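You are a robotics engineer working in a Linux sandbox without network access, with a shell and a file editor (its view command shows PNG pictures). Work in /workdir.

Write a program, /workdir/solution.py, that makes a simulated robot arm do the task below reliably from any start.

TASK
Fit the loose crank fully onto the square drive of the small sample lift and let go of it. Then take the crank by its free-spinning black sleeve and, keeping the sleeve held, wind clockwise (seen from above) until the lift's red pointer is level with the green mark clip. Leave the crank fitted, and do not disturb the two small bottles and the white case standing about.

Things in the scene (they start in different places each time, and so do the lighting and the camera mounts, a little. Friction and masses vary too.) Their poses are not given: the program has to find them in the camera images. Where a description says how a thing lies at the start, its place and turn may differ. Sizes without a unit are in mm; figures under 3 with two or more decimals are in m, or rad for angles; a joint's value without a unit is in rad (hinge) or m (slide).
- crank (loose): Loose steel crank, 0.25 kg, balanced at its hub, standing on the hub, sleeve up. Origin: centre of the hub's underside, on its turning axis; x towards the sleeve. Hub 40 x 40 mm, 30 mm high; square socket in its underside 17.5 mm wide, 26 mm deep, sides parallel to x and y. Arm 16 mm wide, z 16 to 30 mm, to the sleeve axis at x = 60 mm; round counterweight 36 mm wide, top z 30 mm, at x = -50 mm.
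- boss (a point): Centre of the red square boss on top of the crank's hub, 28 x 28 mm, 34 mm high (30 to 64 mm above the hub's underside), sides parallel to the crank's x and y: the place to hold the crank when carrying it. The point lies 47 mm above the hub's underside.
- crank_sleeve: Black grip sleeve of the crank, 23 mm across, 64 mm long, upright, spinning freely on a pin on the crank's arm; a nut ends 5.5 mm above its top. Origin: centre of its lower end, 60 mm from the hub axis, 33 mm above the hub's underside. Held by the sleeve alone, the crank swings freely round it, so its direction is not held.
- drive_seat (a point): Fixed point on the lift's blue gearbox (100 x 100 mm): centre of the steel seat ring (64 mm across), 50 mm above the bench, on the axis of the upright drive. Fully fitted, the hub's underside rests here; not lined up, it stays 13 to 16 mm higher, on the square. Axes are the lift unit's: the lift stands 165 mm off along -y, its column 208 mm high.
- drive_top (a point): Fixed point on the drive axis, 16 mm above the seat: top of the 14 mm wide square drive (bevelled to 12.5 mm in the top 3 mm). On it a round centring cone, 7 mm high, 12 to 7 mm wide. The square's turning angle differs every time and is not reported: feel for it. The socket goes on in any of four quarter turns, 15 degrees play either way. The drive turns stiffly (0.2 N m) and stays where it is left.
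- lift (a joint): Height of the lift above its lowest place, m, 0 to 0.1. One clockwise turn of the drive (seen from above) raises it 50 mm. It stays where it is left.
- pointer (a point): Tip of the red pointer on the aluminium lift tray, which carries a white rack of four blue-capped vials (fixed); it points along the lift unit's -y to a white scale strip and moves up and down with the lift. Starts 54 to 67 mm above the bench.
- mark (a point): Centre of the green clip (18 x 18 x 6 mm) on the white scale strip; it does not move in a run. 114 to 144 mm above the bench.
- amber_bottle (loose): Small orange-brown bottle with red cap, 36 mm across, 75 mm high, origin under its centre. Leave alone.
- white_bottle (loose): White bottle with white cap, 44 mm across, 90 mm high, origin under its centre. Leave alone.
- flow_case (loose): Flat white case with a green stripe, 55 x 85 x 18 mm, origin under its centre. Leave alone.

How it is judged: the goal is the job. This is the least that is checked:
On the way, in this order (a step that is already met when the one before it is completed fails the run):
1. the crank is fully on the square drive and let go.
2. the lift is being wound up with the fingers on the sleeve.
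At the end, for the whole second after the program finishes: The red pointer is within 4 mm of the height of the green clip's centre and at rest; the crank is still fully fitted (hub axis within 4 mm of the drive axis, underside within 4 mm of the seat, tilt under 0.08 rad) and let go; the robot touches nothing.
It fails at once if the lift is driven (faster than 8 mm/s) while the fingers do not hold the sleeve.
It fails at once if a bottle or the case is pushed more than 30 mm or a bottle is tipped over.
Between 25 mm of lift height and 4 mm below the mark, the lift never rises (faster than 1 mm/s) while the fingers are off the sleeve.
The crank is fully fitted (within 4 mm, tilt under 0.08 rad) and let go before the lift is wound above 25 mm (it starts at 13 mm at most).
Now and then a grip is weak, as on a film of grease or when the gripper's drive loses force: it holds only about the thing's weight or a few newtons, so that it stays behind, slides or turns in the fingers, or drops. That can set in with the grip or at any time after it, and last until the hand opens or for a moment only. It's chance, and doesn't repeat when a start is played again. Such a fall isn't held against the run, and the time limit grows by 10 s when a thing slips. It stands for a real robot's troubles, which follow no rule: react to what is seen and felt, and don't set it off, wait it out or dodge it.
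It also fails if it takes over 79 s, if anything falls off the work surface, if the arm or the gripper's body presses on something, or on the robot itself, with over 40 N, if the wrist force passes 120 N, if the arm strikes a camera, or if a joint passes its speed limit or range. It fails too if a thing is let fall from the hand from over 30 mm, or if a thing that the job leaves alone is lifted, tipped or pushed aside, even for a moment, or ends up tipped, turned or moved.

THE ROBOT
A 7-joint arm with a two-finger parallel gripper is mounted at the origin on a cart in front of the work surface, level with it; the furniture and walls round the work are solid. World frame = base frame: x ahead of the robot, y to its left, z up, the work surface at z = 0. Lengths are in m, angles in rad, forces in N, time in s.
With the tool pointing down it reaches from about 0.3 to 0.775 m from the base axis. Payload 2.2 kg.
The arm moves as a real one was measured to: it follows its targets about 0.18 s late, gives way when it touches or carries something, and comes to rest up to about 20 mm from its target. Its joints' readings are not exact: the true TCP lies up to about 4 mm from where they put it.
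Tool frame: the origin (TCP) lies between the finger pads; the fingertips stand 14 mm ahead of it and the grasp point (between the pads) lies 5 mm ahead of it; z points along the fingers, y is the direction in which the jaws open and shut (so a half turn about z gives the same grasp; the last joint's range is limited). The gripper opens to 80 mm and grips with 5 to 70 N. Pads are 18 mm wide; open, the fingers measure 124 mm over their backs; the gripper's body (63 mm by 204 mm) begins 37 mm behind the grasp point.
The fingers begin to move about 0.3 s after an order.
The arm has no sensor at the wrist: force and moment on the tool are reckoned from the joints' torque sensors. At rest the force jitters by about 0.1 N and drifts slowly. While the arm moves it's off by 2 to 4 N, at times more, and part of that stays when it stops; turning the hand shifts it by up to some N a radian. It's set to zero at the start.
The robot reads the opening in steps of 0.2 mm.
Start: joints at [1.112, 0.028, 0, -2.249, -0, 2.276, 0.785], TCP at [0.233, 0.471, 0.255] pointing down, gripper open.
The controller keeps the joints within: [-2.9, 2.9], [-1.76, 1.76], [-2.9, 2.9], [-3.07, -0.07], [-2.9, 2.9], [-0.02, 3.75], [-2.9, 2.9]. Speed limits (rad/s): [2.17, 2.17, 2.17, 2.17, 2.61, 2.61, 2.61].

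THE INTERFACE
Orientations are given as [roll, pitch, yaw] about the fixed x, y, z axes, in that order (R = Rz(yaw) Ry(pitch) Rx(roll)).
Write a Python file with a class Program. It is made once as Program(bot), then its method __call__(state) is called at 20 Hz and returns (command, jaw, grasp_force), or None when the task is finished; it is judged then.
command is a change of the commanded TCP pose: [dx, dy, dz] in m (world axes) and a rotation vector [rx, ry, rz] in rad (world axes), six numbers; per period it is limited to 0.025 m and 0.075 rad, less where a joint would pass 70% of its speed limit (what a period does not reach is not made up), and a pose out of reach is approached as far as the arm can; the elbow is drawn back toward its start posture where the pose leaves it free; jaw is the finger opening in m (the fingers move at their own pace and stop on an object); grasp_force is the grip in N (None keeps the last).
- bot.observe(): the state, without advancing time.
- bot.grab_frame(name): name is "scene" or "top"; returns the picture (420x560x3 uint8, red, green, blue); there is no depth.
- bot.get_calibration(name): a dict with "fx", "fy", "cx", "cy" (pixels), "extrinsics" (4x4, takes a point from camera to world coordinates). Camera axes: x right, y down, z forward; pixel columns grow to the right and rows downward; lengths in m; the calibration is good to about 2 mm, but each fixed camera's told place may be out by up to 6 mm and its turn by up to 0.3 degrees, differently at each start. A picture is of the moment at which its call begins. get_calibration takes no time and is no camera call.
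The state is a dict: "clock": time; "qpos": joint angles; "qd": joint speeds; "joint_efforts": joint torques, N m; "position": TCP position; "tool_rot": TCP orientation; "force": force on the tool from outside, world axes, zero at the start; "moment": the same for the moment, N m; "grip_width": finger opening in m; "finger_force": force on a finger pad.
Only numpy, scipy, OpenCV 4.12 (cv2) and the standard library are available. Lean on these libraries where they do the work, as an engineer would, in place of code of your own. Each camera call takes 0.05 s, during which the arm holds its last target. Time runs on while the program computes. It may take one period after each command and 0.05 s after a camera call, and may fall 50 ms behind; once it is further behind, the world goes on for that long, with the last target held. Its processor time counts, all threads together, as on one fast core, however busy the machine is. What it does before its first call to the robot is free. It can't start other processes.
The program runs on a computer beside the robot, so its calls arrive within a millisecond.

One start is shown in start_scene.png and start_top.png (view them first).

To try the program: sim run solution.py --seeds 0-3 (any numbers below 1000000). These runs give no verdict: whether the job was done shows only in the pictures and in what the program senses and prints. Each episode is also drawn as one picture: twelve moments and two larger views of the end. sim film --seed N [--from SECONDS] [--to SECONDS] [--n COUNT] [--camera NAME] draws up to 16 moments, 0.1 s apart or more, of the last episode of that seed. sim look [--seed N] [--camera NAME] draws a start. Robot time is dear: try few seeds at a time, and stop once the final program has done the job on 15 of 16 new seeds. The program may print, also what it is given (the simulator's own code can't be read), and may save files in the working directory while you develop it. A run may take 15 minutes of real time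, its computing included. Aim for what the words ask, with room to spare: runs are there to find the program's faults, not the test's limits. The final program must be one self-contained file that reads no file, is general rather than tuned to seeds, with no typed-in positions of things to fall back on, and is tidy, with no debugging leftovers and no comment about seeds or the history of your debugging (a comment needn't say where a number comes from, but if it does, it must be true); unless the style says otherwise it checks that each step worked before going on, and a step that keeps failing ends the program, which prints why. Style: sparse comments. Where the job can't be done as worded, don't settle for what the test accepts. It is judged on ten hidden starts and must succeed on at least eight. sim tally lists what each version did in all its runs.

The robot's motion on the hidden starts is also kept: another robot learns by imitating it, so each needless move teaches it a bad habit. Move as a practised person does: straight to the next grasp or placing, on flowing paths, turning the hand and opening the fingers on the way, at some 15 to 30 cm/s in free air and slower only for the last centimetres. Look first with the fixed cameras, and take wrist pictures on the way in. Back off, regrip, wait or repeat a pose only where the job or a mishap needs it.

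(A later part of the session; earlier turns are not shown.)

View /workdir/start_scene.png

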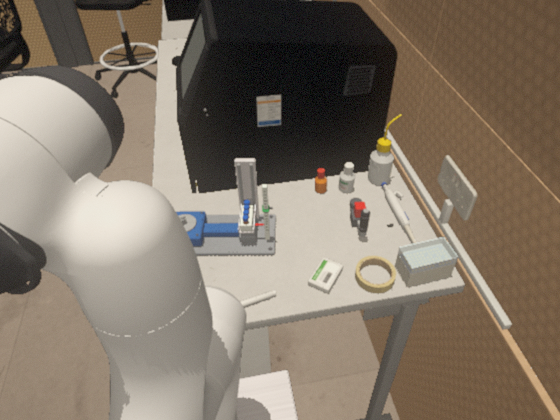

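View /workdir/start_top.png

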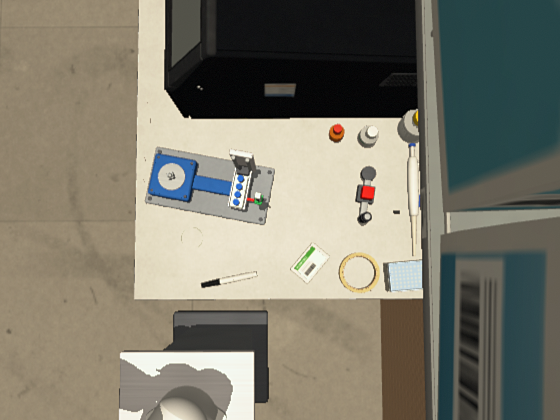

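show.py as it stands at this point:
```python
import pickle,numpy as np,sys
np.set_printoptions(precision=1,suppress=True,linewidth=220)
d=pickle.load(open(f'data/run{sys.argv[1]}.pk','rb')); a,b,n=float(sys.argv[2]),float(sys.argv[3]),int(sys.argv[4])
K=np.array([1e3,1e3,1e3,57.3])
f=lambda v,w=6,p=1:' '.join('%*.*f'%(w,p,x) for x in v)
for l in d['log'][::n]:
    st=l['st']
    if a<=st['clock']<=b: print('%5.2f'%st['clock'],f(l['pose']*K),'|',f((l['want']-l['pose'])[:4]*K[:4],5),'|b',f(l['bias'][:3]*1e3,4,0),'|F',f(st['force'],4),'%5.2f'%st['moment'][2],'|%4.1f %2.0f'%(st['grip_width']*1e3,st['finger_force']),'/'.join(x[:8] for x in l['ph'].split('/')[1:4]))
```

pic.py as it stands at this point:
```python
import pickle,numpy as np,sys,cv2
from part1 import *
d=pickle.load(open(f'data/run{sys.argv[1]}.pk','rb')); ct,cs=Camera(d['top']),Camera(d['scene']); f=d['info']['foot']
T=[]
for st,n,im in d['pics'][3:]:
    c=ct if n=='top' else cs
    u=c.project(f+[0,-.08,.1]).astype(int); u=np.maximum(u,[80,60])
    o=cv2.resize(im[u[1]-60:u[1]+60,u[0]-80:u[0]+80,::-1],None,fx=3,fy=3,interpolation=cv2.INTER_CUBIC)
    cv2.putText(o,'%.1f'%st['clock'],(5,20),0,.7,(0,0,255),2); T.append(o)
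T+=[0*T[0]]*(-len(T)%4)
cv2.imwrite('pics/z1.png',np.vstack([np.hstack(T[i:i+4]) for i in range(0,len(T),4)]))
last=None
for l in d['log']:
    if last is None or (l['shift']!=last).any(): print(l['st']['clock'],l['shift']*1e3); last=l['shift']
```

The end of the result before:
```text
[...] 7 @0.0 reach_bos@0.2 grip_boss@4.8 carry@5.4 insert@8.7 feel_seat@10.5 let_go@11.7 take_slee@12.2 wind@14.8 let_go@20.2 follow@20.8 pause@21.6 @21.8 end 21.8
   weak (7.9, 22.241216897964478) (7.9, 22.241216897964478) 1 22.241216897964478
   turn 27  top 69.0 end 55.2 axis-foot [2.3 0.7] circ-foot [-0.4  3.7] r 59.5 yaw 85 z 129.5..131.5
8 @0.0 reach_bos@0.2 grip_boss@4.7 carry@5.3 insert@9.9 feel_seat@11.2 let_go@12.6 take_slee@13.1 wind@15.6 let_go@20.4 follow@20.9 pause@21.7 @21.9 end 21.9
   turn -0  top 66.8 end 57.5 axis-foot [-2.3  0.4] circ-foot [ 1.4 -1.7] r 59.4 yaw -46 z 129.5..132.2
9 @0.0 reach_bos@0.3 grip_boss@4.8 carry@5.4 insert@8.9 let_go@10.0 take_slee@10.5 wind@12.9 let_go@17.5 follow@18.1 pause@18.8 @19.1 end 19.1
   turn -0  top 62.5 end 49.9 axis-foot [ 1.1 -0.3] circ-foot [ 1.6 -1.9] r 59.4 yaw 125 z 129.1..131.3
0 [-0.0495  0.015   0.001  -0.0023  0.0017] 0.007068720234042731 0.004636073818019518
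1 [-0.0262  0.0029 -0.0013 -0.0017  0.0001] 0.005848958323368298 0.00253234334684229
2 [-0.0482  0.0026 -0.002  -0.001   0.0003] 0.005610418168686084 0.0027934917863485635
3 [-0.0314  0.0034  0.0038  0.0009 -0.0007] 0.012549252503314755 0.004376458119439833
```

```bash
cd /workdir; python3 show.py 7 7.3 8.3 1;python3 show.py 7 8.6 11.8 2; echo; python3 show.py 25 7.6 8.1 1; echo; python3 show.py 6 9.7 12.4 2;  python3 show.py 6 14.9 22 4; echo; python3 show.py 8 9.8 12.7 2; python3 pic.py 6
```

View /workdir/pics/z1.png

```text
 7.30  360.1 -135.7   95.4   64.8 |  21.1  43.1  13.4   2.2 |b    1   -2    4 |F -0.5 -0.3 -1.7  0.00 |27.7 50 fit_cran/carry/follow
 7.35  363.8 -124.8   97.0   65.4 |  24.3  40.0  16.9   1.8 |b    1   -2    4 |F -0.3 -0.1 -2.9 -0.00 |27.7 50 fit_cran/carry/follow
 7.40  368.2 -114.5   99.1   66.0 |  27.1  37.0  20.0   1.5 |b    1   -2    4 |F -1.8  0.6 -1.9  0.12 |27.7 50 fit_cran/carry/follow
 7.45  372.9 -104.8  101.9   66.4 |  30.0  34.3  22.1   1.2 |b    1   -2    4 |F -0.7  0.7 -3.0  0.02 |27.7 50 fit_cran/carry/follow
 7.50  378.1  -95.9  105.5   66.8 |  32.8  32.1  22.6   0.9 |b    1   -2    4 |F -1.8  0.1 -2.8  0.10 |27.7 50 fit_cran/carry/follow
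 7.55  384.1  -87.7  110.0   67.1 |  35.3  30.7  21.3   0.6 |b    1   -2    4 |F -1.9 -0.9 -3.2  0.12 |27.7 50 fit_cran/carry/follow
 7.60  390.8  -80.2  115.0   67.4 |  37.6  29.9  18.4   0.4 |b    1   -2    4 |F -1.3 -0.3 -2.4  0.08 |27.7 50 fit_cran/carry/follow
 7.65  398.1  -73.1  120.3   67.6 |  39.8  29.4  14.2   0.2 |b    1   -2    4 |F  0.5 -0.3 -2.3 -0.02 |27.7 50 fit_cran/carry/follow
 7.70  405.6  -66.3  125.2   67.7 |  41.7  28.9   9.9   0.1 |b    1   -2    4 |F -1.0  0.1 -1.2  0.10 |27.7 50 fit_cran/carry/follow
 7.75  412.8  -59.6  129.7   67.8 |  43.2  27.8   5.6  -0.0 |b    1   -2    4 |F -1.6  0.4 -3.1  0.12 |27.7 50 fit_cran/carry/follow
 7.85  426.2  -47.1  137.4   68.0 |  43.0  23.4  -2.1  -0.1 |b    1   -2    4 |F  0.2  0.6 -2.6  0.03 |27.7 50 fit_cran/carry/follow
 7.90  431.8  -41.4  139.9   68.0 |  41.3  20.0  -5.2  -0.2 |b    2   -2    4 |F -1.3 -0.3 -1.2  0.14 |27.9 22 fit_cran/carry/follow
 7.95  437.9  -36.5  141.4   68.1 |  37.4  16.4  -7.9  -0.2 |b    2   -2    4 |F -2.5 -0.0 -2.4  0.13 |27.7 50 fit_cran/carry/follow
 8.00  444.6  -31.8  142.1   68.1 |  31.8  12.3 -10.2  -0.3 |b    3   -2    3 |F -1.6 -0.7 -2.4  0.11 |27.7 50 fit_cran/carry/follow
 8.05  451.6  -27.5  142.1   68.1 |  25.1   8.2 -12.2  -0.3 |b    4   -2    3 |F  0.0 -0.9 -2.6  0.06 |27.7 50 fit_cran/carry/follow
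 8.10  458.2  -23.9  141.3   68.1 |  18.5   4.6 -13.4  -0.3 |b    5   -2    2 |F -0.6  0.2 -2.8  0.11 |27.7 50 fit_cran/carry/follow
 8.15  463.8  -21.3  139.6   68.1 |  12.8   2.0 -13.6  -0.2 |b    6   -2    2 |F -1.2 -0.6 -3.1  0.16 |27.7 50 fit_cran/carry/follow
 8.20  468.3  -19.6  137.4   68.0 |   8.4   0.3 -12.7  -0.2 |b    7   -2    1 |F -1.5 -1.4 -3.6  0.20 |27.7 50 fit_cran/carry/follow
 8.25  471.8  -18.7  134.8   68.0 |   4.9  -0.6 -11.1  -0.2 |b    7   -2    1 |F -1.3 -1.6 -3.8  0.17 |27.7 50 fit_cran/carry/follow
 8.30  474.3  -18.3  132.1   67.9 |   2.3  -1.0  -8.8  -0.1 |b    8   -2    1 |F -0.8 -2.4 -3.2  0.15 |27.7 50 fit_cran/carry/follow
 8.70  477.3  -20.5  121.2   67.7 |  -0.7   1.2  -2.2   0.1 |b    7   -2    0 |F  0.1 -2.0 -1.8  0.04 |27.7 50 fit_cran/insert
 8.80  477.6  -20.2  121.1   67.8 |  -0.9   0.9  -6.2   0.0 |b    7   -2    0 |F  0.1 -2.0 -1.7  0.05 |27.7 50 fit_cran/insert
 8.90  477.6  -19.5  119.2   67.8 |  -0.9   0.2  -8.2   0.0 |b    7   -2    0 |F  0.3 -2.3 -1.9  0.04 |27.7 50 fit_cran/insert
 9.00  477.4  -19.0  115.2   67.8 |  -0.7  -0.3  -8.2   0.0 |b    6   -2    0 |F  0.2 -0.8 -1.6  0.01 |27.7 50 fit_cran/insert
 9.10  478.2  -18.8  113.1   67.8 |  -1.5  -0.5 -10.1   0.0 |b    6   -2    0 |F -1.4  0.8  4.8  0.03 |27.7 50 fit_cran/insert
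 9.20  478.7  -18.4  113.1   67.8 |  -2.0  -0.9 -14.2   0.0 |b    6   -2    0 |F -2.7  0.6  6.5  0.05 |27.7 50 fit_cran/insert
 9.30  478.8  -18.4  113.0   67.8 |  -1.8  -0.8 -16.0  -1.6 |b    5   -2    0 |F -3.9  0.7 10.0  0.06 |27.7 50 fit_cran/insert
 9.40  478.8  -18.4  112.9   67.8 |  -1.6  -0.1 -16.0  -4.7 |b    5   -2    0 |F -5.3  1.0 12.5  0.10 |27.7 50 fit_cran/insert
 9.50  478.9  -18.5  112.9   66.0 |  -2.4   0.9 -16.0  -6.1 |b    5   -2    0 |F -5.4  0.9 13.0  0.10 |27.7 50 fit_cran/insert
 9.60  479.2  -18.7  113.0   63.4 |  -4.1   1.1 -16.0  -6.6 |b    5   -2    0 |F -5.6  1.8 14.3  0.07 |27.7 50 fit_cran/insert
 9.70  479.4  -18.9  113.1   60.4 |  -5.7   0.1 -16.0  -6.8 |b    5   -2    0 |F -6.2  0.1 14.9  0.10 |27.7 50 fit_cran/insert
 9.80  479.4  -19.2  113.1   57.4 |  -5.4  -1.5 -16.0  -6.9 |b    5   -2    0 |F -6.3  0.6 14.2  0.11 |27.7 50 fit_cran/insert
 9.90  479.4  -19.5  113.1   54.4 |  -3.9  -2.5 -16.0  -7.1 |b    5   -2    0 |F -5.9  1.1 14.5  0.08 |27.7 50 fit_cran/insert
10.00  479.4  -19.7  113.1   51.3 |  -2.0  -2.5 -16.0  -7.2 |b    5   -2    0 |F -6.0  2.2 14.4  0.02 |27.7 50 fit_cran/insert
10.10  479.2  -19.8  113.0   48.2 |  -0.2  -1.4 -16.0  -7.2 |b    5   -2    0 |F -5.4  2.7 10.9  0.04 |27.7 50 fit_cran/insert
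10.20  477.7  -19.6  109.4   45.1 |   1.4  -0.6 -15.3  -5.7 |b    5   -2    0 |F  0.5  0.1 -2.5  0.00 |27.7 50 fit_cran/insert
10.30  477.7  -19.8  102.7   42.1 |   0.9  -0.2 -12.6  -2.6 |b    5   -2    0 |F  0.6  0.5 -1.0 -0.04 |27.7 50 fit_cran/insert
10.40  478.1  -19.1   99.1   40.9 |   0.3  -0.7 -13.0  -1.4 |b    5   -2    0 |F -2.7 -0.6  6.3  0.04 |27.7 50 fit_cran/insert
10.50  478.4  -18.8   99.2   40.6 |   0.0   0.0   0.0   0.0 |b    5   -2    0 |F -4.3  0.6  7.5  0.05 |27.7 50 fit_cran/feel_sea/let_go
10.60  478.5  -18.7   99.2   40.5 |  -0.1  -0.1  -0.0   0.1 |b    5   -2    0 |F -5.3 -0.2  8.6  0.04 |27.7 50 fit_cran/feel_sea/let_go
10.70  478.5  -18.6   99.2   40.5 |  -0.2  -0.3  -0.1   0.1 |b    5   -2    0 |F -2.5 -0.6  3.3  0.00 |27.7 50 fit_cran/feel_sea/let_go
10.80  478.5  -18.6   99.2   40.5 |  -0.2  -0.2  -0.1   0.1 |b    5   -2    0 |F -2.5 -0.6  3.2  0.02 |27.7 50 fit_cran/feel_sea/let_go
10.90  478.6  -18.7   99.2   40.5 |  -0.2  -0.2  -2.1   0.1 |b    5   -2    0 |F  0.1 -0.9  0.3  0.00 |30.4  0 fit_cran/feel_sea/until
11.00  478.6  -18.7   99.2   40.5 |  -0.2  -0.1  -6.1   0.1 |b    5   -2    0 |F  0.0 -0.7  0.1 -0.00 |30.9  0 fit_cran/feel_sea/until
11.10  479.1  -18.7   98.6   40.5 |  -0.7  -0.1  -9.4   0.1 |b    5   -2    0 |F -0.1 -0.8  0.4  0.00 |31.1  0 fit_cran/feel_sea/until
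11.20  479.5  -18.7   96.2   40.5 |  -1.1  -0.1 -11.1   0.1 |b    5   -2    0 |F  0.4 -0.8  1.2 -0.03 |31.1  0 fit_cran/feel_sea/until
11.30  479.2  -18.7   92.5   40.5 |  -0.8  -0.1 -11.4   0.1 |b    5   -2    0 |F  0.9 -1.0  1.3 -0.07 |31.1  0 fit_cran/feel_sea/until
11.40  478.7  -18.7   88.3   40.5 |  -0.3  -0.2 -11.1   0.1 |b    5   -2    0 |F  1.6 -2.4  4.6 -0.18 |31.1  3 fit_cran/feel_sea/until
11.50  479.0  -18.6   88.2   40.5 |  -0.6  -0.2 -15.1   0.1 |b    5   -2    0 |F -1.1 -2.1  9.1 -0.13 |31.1  4 fit_cran/feel_sea/until
11.60  479.0  -18.6   88.2   40.5 |  -0.6  -0.2 -16.0   0.1 |b    5   -2    0 |F -1.6 -2.2 10.1 -0.14 |31.1  5 fit_cran/feel_sea/until
11.70  479.0  -18.6   88.2   40.5 |   0.0   0.0   0.0   0.0 |b    4   -2    0 |F -1.8 -2.3 10.9 -0.14 |31.1  5 until
11.80  479.0  -18.6   88.2   40.5 |  -0.0  -0.0  -0.0   0.0 |b    4   -2    0 |F -1.7 -2.5 10.4 -0.12 |31.1  5 until

 7.60  559.0 -233.5  276.0   75.5 | -32.5  54.8  -1.5   7.8 |b    2   -3    6 |F -1.2 -1.1 -1.1 -0.10 |27.7 50 fit_cran/carry/follow
 7.65  554.0 -221.2  277.3   76.8 | -29.8  54.0  -3.5   8.9 |b    2   -3    6 |F -1.8  0.1 -0.7 -0.03 |27.7 50 fit_cran/carry/follow
 7.70  549.4 -208.7  278.0   78.4 | -26.9  52.8  -5.7   9.7 |b    2   -3    6 |F -0.5 -0.9 -0.9 -0.08 |27.7 50 fit_cran/carry/follow
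 7.75  545.1 -196.2  278.2   80.3 | -23.8  51.3  -8.1  10.2 |b    1   -3    6 |F -0.2 -1.0 -0.5 -0.10 |27.7 50 fit_cran/carry/follow
 7.80  541.2 -183.8  277.8   82.4 | -20.5  49.9 -10.5  10.4 |b    1   -3    6 |F  0.2  0.3 -1.6 -0.01 |27.7 50 fit_cran/carry/follow
 7.85  537.7 -171.7  276.8   84.5 | -17.0  48.7 -12.7  10.5 |b    1   -3    5 |F -0.9  0.7 -0.3  0.01 |27.9 31 fit_cran/carry/follow
 7.90  534.6 -159.9  275.3   86.7 | -13.5  47.8 -14.4  10.4 |b    1   -3    5 |F -1.8 -1.1 -0.4 -0.05 |27.7 50 fit_cran/carry/follow
 7.95  532.0 -148.6  273.1   89.0 |  -9.9  47.1 -15.7  10.2 |b    1   -3    5 |F -1.7 -1.8 -0.1 -0.15 |27.7 50 fit_cran/carry/follow
 8.00  529.9 -137.4  270.4   91.2 |  -6.5  46.4 -17.1   9.8 |b    1   -3    5 |F -1.3  0.3 -0.4  0.00 |27.7 50 fit_cran/carry/follow
 8.05  528.4 -126.5  267.3   93.4 |  -3.3  45.4 -18.9   9.2 |b    1   -3    5 |F -1.5 -0.4 -0.5 -0.02 |27.7 50 fit_cran/carry/follow
 8.10  527.6 -115.6  264.0   95.5 |  -0.6  44.1 -21.6   8.5 |b    1   -3    5 |F -1.8  0.4 -0.2  0.03 |27.7 50 fit_cran/carry/follow

 9.73  521.8   -5.5  126.7   52.8 |  -1.2  -0.8  -3.3   0.0 |b    7   -2    0 |F  0.2 -1.4 -1.1 -0.10 |27.7 50 fit_cran/carry/follow
 9.83  521.7   -6.6  123.5   52.7 |  -1.0   0.2  -0.1   0.1 |b    7   -2    0 |F  0.7 -1.3 -1.2  0.02 |27.7 50 fit_cran/carry
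 9.98  520.9   -7.2  121.6   52.7 |  -0.2   0.8  -2.2   0.1 |b    6   -2    0 |F  0.1 -0.6 -1.4  0.03 |27.7 50 fit_cran/insert
10.08  520.8   -6.9  121.4   52.8 |  -0.1   0.5  -5.9   0.1 |b    6   -2    0 |F  0.2 -0.2 -0.6  0.03 |27.7 50 fit_cran/insert
10.18  520.1   -6.5  119.6   52.8 |   0.5   0.1  -8.1   0.0 |b    6   -2    0 |F  0.3 -0.6  0.1  0.02 |27.7 50 fit_cran/insert
10.28  519.6   -6.2  116.2   52.8 |   1.0  -0.2  -8.8   0.0 |b    7   -2    0 |F  0.3 -0.8 -0.3  0.02 |27.7 50 fit_cran/insert
10.38  519.6   -6.2  112.0   52.8 |   1.1  -0.2  -8.5  -0.0 |b    7   -2    0 |F -0.7 -1.2 -0.4 -0.16 |27.7 50 fit_cran/insert
10.48  520.3   -6.3  108.3   52.8 |   0.4  -0.1  -8.8  -0.0 |b    7   -2    0 |F  0.2  0.3  1.4 -0.13 |27.7 50 fit_cran/insert
10.58  520.7   -5.9  106.7   52.9 |  -0.0  -0.5 -11.2  -0.1 |b    7   -2    0 |F -3.0 -0.3  5.8 -0.17 |27.7 50 fit_cran/insert
10.68  520.7   -5.9  106.5   52.9 |  -0.1  -0.5 -15.1  -0.1 |b    7   -2    0 |F -4.2 -0.1  7.8 -0.23 |27.7 50 fit_cran/insert
10.78  520.9   -5.8  106.2   52.9 |   0.3  -0.2 -16.0  -3.3 |b    7   -2    0 |F -5.5  0.0 10.6 -0.28 |27.7 50 fit_cran/insert
10.88  520.9   -5.8  105.9   52.2 |   0.1   0.7 -16.0  -5.7 |b    7   -2    0 |F -4.5  0.4  3.8 -0.22 |27.7 50 fit_cran/insert
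10.98  520.7   -5.6  103.8   50.0 |  -0.8   1.0 -16.0  -6.6 |b    7   -2    0 |F -5.7 -0.7  8.7 -0.25 |27.7 50 fit_cran/insert
11.08  520.6   -5.4  102.8   47.3 |  -0.5   0.6 -16.0  -4.0 |b    7   -2    0 |F -5.2 -1.6 10.4 -0.10 |27.7 50 fit_cran/insert
11.18  520.7   -5.3  102.5   45.4 |   0.0   0.0   0.0   0.0 |b    7   -2    0 |F -5.3 -1.4 10.2  0.00 |27.7 50 fit_cran/feel_sea/let_go
11.28  520.7   -5.2  102.5   45.1 |   0.0  -0.1   0.0   0.3 |b    7   -2    0 |F -4.5 -2.0  9.8  0.08 |27.7 50 fit_cran/feel_sea/let_go
11.38  520.7   -5.2  102.6   45.1 |  -0.0  -0.1  -0.1   0.3 |b    7   -2    0 |F -4.2 -1.8  6.0  0.05 |27.7 50 fit_cran/feel_sea/let_go
11.48  520.7   -5.2  102.6   45.1 |  -0.0  -0.1  -0.1   0.3 |b    7   -2    0 |F -4.1 -1.9  6.1  0.05 |27.7 50 fit_cran/feel_sea/let_go
11.58  520.9   -5.4  102.6   45.1 |  -0.2   0.1  -2.1   0.3 |b    7   -2    0 |F -0.2 -2.0  1.5 -0.09 |30.4  0 fit_cran/feel_sea/until
11.68  520.9   -5.9  102.6   45.0 |  -0.2   0.6  -6.1   0.4 |b    7   -2    0 |F -0.3 -2.1  1.5 -0.09 |30.9  0 fit_cran/feel_sea/until
11.78  521.5   -5.9  101.6   45.0 |  -0.8   0.6  -9.1   0.4 |b    7   -2    0 |F -0.0 -1.7  2.0 -0.06 |31.1  0 fit_cran/feel_sea/until
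11.88  521.7   -5.7   98.5   45.1 |  -1.0   0.4 -10.0   0.3 |b    7   -2    0 |F -0.3 -2.1  1.8 -0.11 |31.1  0 fit_cran/feel_sea/until
11.98  521.8   -5.7   95.7   45.3 |  -1.1   0.4 -11.2   0.1 |b    6   -2    0 |F -2.3 -1.9  6.4 -0.06 |31.1  3 fit_cran/feel_sea/until
12.08  521.8   -5.7   95.2   45.4 |  -1.1   0.4 -14.6  -0.0 |b    6   -2    0 |F -3.6 -1.6  8.9 -0.06 |31.1  4 fit_cran/feel_sea/until
12.18  521.9   -5.7   95.0   45.5 |  -1.2   0.4 -16.0  -0.1 |b    6   -2    0 |F -4.8 -1.7 11.1 -0.07 |31.1  5 fit_cran/feel_sea/until
12.28  521.9   -5.7   95.0   45.4 |   0.0   0.0   0.0   0.0 |b    6   -1    0 |F -5.2 -1.8 12.1 -0.08 |31.1  6 until
12.38  521.9   -5.7   95.1   45.4 |  -0.1   0.0  -0.1   0.0 |b    6   -1    0 |F -5.1 -2.0 11.0 -0.09 |31.1  6 until
15.08  479.5  -48.3  130.7   70.2 |  -0.1   0.2  -2.7  -0.2 |b    3   -2    2 |F -0.3  0.5 -1.0 -0.24 |22.0 49 wind_to_/wind
15.28  479.5  -48.5  130.5   70.2 |  -4.2   5.1  -2.5  -0.2 |b    3   -2    2 |F -0.7  0.2  1.0 -0.19 |22.0 49 wind_to_/wind
15.48  479.6  -48.0  130.6   70.2 | -11.6  15.9  -2.6  -0.2 |b    3   -2    2 |F -2.9 -3.2  4.6 -0.17 |22.0 49 wind_to_/wind
15.68  477.9  -44.5  131.3   70.2 | -15.6  32.2  -3.3  -0.2 |b    3   -2    2 |F -1.7 -7.6  5.2 -0.07 |22.0 50 wind_to_/wind
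15.88  469.7  -31.7  131.5   69.9 |  -5.3  43.2  -3.5   0.1 |b    3   -2    2 |F -4.9 -8.8  7.4  0.17 |22.0 49 wind_to_/wind
16.08  462.3   -7.1  130.2   70.0 |  13.3  39.6  -2.2  -0.0 |b    3   -2    2 |F -9.6 -4.6  4.4 -0.37 |22.0 49 wind_to_/wind
16.33  470.4   33.0  127.9   70.6 |  29.1  17.0   0.1  -0.6 |b    3   -2    2 |F -3.1 -1.4 -1.1 -0.61 |22.0 49 wind_to_/wind
16.53  488.6   47.3  127.2   70.4 |  34.4   7.1   0.8  -0.4 |b    3   -2    2 |F -5.4 -0.3  0.8 -0.41 |22.0 49 wind_to_/wind
16.73  504.6   53.6  127.0   70.2 |  41.7  -4.5   1.0  -0.2 |b    3   -2    2 |F -6.6  0.8  0.6 -0.36 |22.0 49 wind_to_/wind
16.98  530.8   54.4  127.2   70.1 |  38.8 -23.6   0.8  -0.1 |b    3   -2    2 |F -6.9  3.7  0.7 -0.35 |22.0 49 wind_to_/wind
17.18  553.5   43.8  128.3   70.1 |  26.5 -34.5  -0.3  -0.1 |b    3   -2    2 |F -4.7  6.4  1.3 -0.24 |22.0 49 wind_to_/wind
17.38  571.5   23.2  129.2   70.1 |   9.8 -37.7  -1.2  -0.1 |b    3   -2    2 |F -2.0  7.3  2.3 -0.01 |22.0 49 wind_to_/wind
17.63  578.2   -6.9  130.3   69.9 |  -8.5 -35.0  -2.3   0.1 |b    3   -2    2 |F -0.9  7.0  0.3 -0.07 |22.0 49 wind_to_/wind
17.83  575.1  -29.5  129.2   69.9 | -23.3 -28.1  -1.2   0.1 |b    3   -2    2 |F -3.3  6.6  4.1  0.04 |22.0 49 wind_to_/wind
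18.03  564.1  -46.9  129.1   69.9 | -34.9 -18.3  -1.1   0.1 |b    3   -2    2 |F -0.2  5.4  1.4 -0.08 |22.0 50 wind_to_/wind
18.28  546.0  -59.3  129.6   70.0 | -46.2  -2.1  -1.6  -0.0 |b    3   -2    2 |F  3.3  2.9  3.3  0.03 |22.0 50 wind_to_/wind
18.48  527.4  -62.5  131.0   69.5 | -47.6  14.1  -3.0   0.5 |b    3   -2    2 |F  5.0 -4.4  2.6 -0.07 |22.0 50 wind_to_/wind
18.68  504.8  -59.9  131.6   69.5 | -38.3  31.3  -3.6   0.5 |b    3   -2    2 |F  2.7 -7.2  3.4 -0.08 |22.0 50 wind_to_/wind
18.93  479.1  -44.4  131.3   70.0 | -16.9  45.1  -3.3   0.1 |b    3   -2    2 |F -2.9 -9.8  5.6 -0.18 |22.0 50 wind_to_/wind
19.13  466.0  -20.7  131.1   69.8 |   3.4  44.1  -3.1   0.3 |b    3   -2    2 |F -9.1 -7.0  7.0  0.06 |22.0 50 wind_to_/wind
19.33  464.3   16.1  128.0   70.3 |  20.6  25.5   0.0  -0.3 |b    3   -2    2 |F -1.0  0.3 -1.2 -0.14 |22.0 50 wind_to_/wind
19.58  480.9   41.4  127.9   70.5 |  31.2  12.1   0.1  -0.4 |b    3   -2    2 |F -4.6 -1.3  0.5 -0.44 |22.0 50 wind_to_/wind
19.78  494.4   49.9  127.4   70.3 |  41.5   2.8   0.6  -0.3 |b    3   -2    2 |F -7.4  0.0  3.0 -0.37 |22.0 49 wind_to_/wind
19.98  515.5   54.5  128.0   70.3 |  40.5 -10.8   0.0  -0.3 |b    3   -2    2 |F -7.5  3.7  2.2 -0.35 |22.0 49 wind_to_/wind
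20.23  542.1   51.0  127.6   70.0 |  30.1 -23.9   0.4  -0.0 |b    3   -2    2 |F -6.0  5.3  3.2 -0.19 |22.0 49 wind_to_/wind
20.43  559.5   39.1  128.6   70.1 |  18.6 -24.0  -0.6  -0.1 |b    3   -2    2 |F -4.8  5.6  2.8 -0.31 |22.0 50 wind_to_/wind
20.63  570.8   25.6  128.9   70.0 |   9.6 -18.3  -0.9   0.0 |b    3   -2    2 |F -4.0  3.3  3.1 -0.45 |22.0 50 wind_to_/wind
20.88  575.7   15.5  129.2   69.9 |   6.1 -19.2  -1.2   0.1 |b    3   -2    2 |F -3.5  4.4  2.0 -0.25 |22.0 50 wind_to_/wind
21.08  577.6    7.4  129.8   70.0 |   2.7 -26.8  -1.8   0.0 |b    3   -2    2 |F -2.5  4.9  0.5 -0.32 |22.0 50 wind_to_/wind
21.28  578.5   -8.1  130.4   69.9 |  -2.7 -23.9  -2.4   0.1 |b    3   -2    2 |F  0.6  4.8  1.4 -0.07 |22.0 50 wind_to_/wind
21.53  577.0  -23.9  129.7   69.9 | -11.0 -22.5  -1.7   0.1 |b    3   -2    2 |F -4.4  5.5  3.9 -0.19 |22.0 50 wind_to_/wind
21.73  573.5  -33.5  129.4   70.0 | -17.7 -21.7  -1.4   0.0 |b    3   -2    2 |F -1.7  6.0  5.0 -0.03 |22.0 50 wind_to_/wind
21.93  566.6  -44.4  129.3   70.0 | -18.0 -15.0  -1.3  -0.0 |b    3   -2    2 |F -0.4  6.1  3.1  0.07 |22.0 50 wind_to_/wind

 9.80  547.2  -24.3  124.0   -8.0 |  -2.5   0.1   0.3  -0.1 |b   -0   -2    6 |F -2.1  7.0 -2.6 -0.33 |27.7 49 fit_cran/carry/arrive
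 9.90  547.2  -24.3  124.0   -8.0 |  -2.4   0.0  -1.7  -0.1 |b   -1   -2    6 |F -2.0  7.1 -2.6 -0.34 |27.7 49 fit_cran/insert
10.00  546.9  -24.4  123.9   -8.0 |  -2.1   0.1  -5.6  -0.1 |b   -1   -2    6 |F -1.9  7.2 -2.3 -0.34 |27.7 49 fit_cran/insert
10.10  544.9  -24.5  122.4   -8.0 |  -0.1   0.2  -8.1  -0.1 |b   -2   -2    6 |F -2.2  7.6 -1.5 -0.35 |27.7 49 fit_cran/insert
10.20  541.8  -24.5  120.0   -8.1 |   3.0   0.3  -9.7  -0.1 |b   -1   -2    6 |F -2.1  7.3 -1.0 -0.37 |27.7 49 fit_cran/insert
10.30  540.3  -24.5  117.9   -8.1 |   4.5   0.2 -11.7  -0.1 |b   -0   -2    6 |F -2.1  6.9 -1.1 -0.35 |27.7 49 fit_cran/insert
10.40  541.3  -24.4  116.1   -8.0 |   3.5   0.1 -13.9  -0.1 |b    0   -2    6 |F -2.6  6.6 -1.1 -0.27 |27.7 49 fit_cran/insert
10.50  542.4  -24.3  113.7   -8.0 |   2.4   0.0 -15.4  -0.1 |b    1   -2    6 |F -2.7  7.0 -0.8 -0.29 |27.7 49 fit_cran/insert
10.60  542.8  -24.3  110.5   -8.0 |   2.0  -0.0 -16.0  -0.1 |b    1   -2    6 |F -4.2  7.4  6.7 -0.32 |27.7 49 fit_cran/insert
10.70  543.6  -24.2  109.3   -8.0 |   1.2  -0.1 -16.0  -0.1 |b    1   -2    6 |F -1.8  7.6  0.6 -0.31 |27.7 49 fit_cran/insert
10.80  543.9  -23.9  107.2   -8.0 |   0.9  -0.4 -16.0  -0.1 |b    2   -2    6 |F -0.4  7.4  0.5 -0.33 |27.7 49 fit_cran/insert
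10.90  543.9  -23.9  105.6   -8.0 |   0.9  -0.4 -16.0  -0.1 |b    2   -2    6 |F  0.0  6.8  2.0 -0.30 |27.7 49 fit_cran/insert
11.00  544.0  -23.8  103.9   -8.0 |   0.8  -0.4 -16.0  -0.1 |b    2   -2    6 |F -0.9  7.4  4.0 -0.30 |27.7 49 fit_cran/insert
11.10  544.0  -23.8  103.0   -8.0 |   0.8  -0.5 -16.0  -0.1 |b    2   -2    6 |F -1.2  7.2  4.8 -0.29 |27.7 49 fit_cran/insert
11.20  544.0  -23.8  102.7   -8.0 |   0.0   0.0   0.0   0.0 |b    2   -2    6 |F -1.5  7.6  4.9 -0.30 |27.7 49 fit_cran/feel_sea/let_go
11.30  544.1  -23.8  102.7   -8.0 |  -0.0  -0.0  -0.0  -0.0 |b    2   -2    6 |F -1.4  7.1  4.4 -0.30 |27.7 49 fit_cran/feel_sea/let_go
11.40  544.1  -23.8  102.8   -8.0 |  -0.1  -0.0  -0.1  -0.0 |b    2   -2    6 |F -1.3  7.2  0.7 -0.28 |27.7 49 fit_cran/feel_sea/let_go
11.50  544.1  -23.8  102.8   -8.0 |  -0.1  -0.0  -0.1  -0.0 |b    2   -2    6 |F -1.3  7.2  0.8 -0.31 |27.7 49 fit_cran/feel_sea/let_go
11.60  544.1  -23.7  102.8   -7.9 |  -0.1  -0.1  -2.1  -0.0 |b    2   -2    6 |F -0.2  6.6  0.9 -0.28 |30.4  2 fit_cran/feel_sea/until
11.70  544.1  -24.0  102.8   -8.0 |  -0.1   0.2  -6.2   0.0 |b    2   -2    6 |F -1.4  7.2  1.3 -0.39 |30.9  0 fit_cran/feel_sea/until
11.80  544.1  -24.0  102.8   -8.0 |  -0.1   0.2 -10.2   0.0 |b    2   -2    6 |F -1.5  7.2  1.1 -0.37 |31.1  0 fit_cran/feel_sea/until
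11.90  544.0  -23.8  102.5   -7.9 |   0.0  -0.0 -13.9  -0.0 |b    2   -2    6 |F -1.5  7.1  1.3 -0.37 |31.1  0 fit_cran/feel_sea/until
12.00  543.4  -23.8  101.0   -7.9 |   0.7  -0.0 -16.0  -0.0 |b    2   -2    6 |F -1.4  6.7  1.6 -0.34 |31.1  0 fit_cran/feel_sea/until
12.10  542.5  -23.8   98.0   -8.0 |   1.6   0.0 -16.0  -0.0 |b    2   -2    6 |F -2.3  6.5  1.0 -0.30 |31.1  0 fit_cran/feel_sea/until
12.20  541.9  -23.8   94.3   -8.0 |   2.1  -0.0 -16.0  -0.0 |b    2   -2    6 |F -1.7  6.9  1.3 -0.35 |31.1  0 fit_cran/feel_sea/until
12.30  541.6  -23.7   90.4   -7.9 |   2.4  -0.1 -16.0  -0.0 |b    3   -2    6 |F -1.7  7.3  1.6 -0.38 |31.1  0 fit_cran/feel_sea/until
12.40  542.3  -23.9   88.6   -8.0 |   1.7   0.1 -16.0  -0.0 |b    3   -2    6 |F -2.1  7.2  2.6 -0.31 |31.1  1 fit_cran/feel_sea/until
12.50  542.5  -23.9   88.5   -8.0 |   1.5   0.1 -16.0  -0.0 |b    4   -2    6 |F -5.1  7.1  8.5 -0.36 |31.1  4 fit_cran/feel_sea/until
12.60  542.5  -23.9   88.4   -8.0 |   0.0   0.0   0.0   0.0 |b    4   -2    6 |F -5.1  7.0  8.5 -0.35 |31.1  4 until
12.70  542.5  -23.9   88.5   -8.0 |  -0.0   0.0  -0.1  -0.0 |b    4   -1    6 |F -4.7  7.0  7.3 -0.34 |31.1  4 until
0.0 [0. 0. 0.]
3.5833 [0.4 0.4 0. ]
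4.1833 [1.2 0.  0. ]
9.0833 [-1.2  0.   0. ]
```

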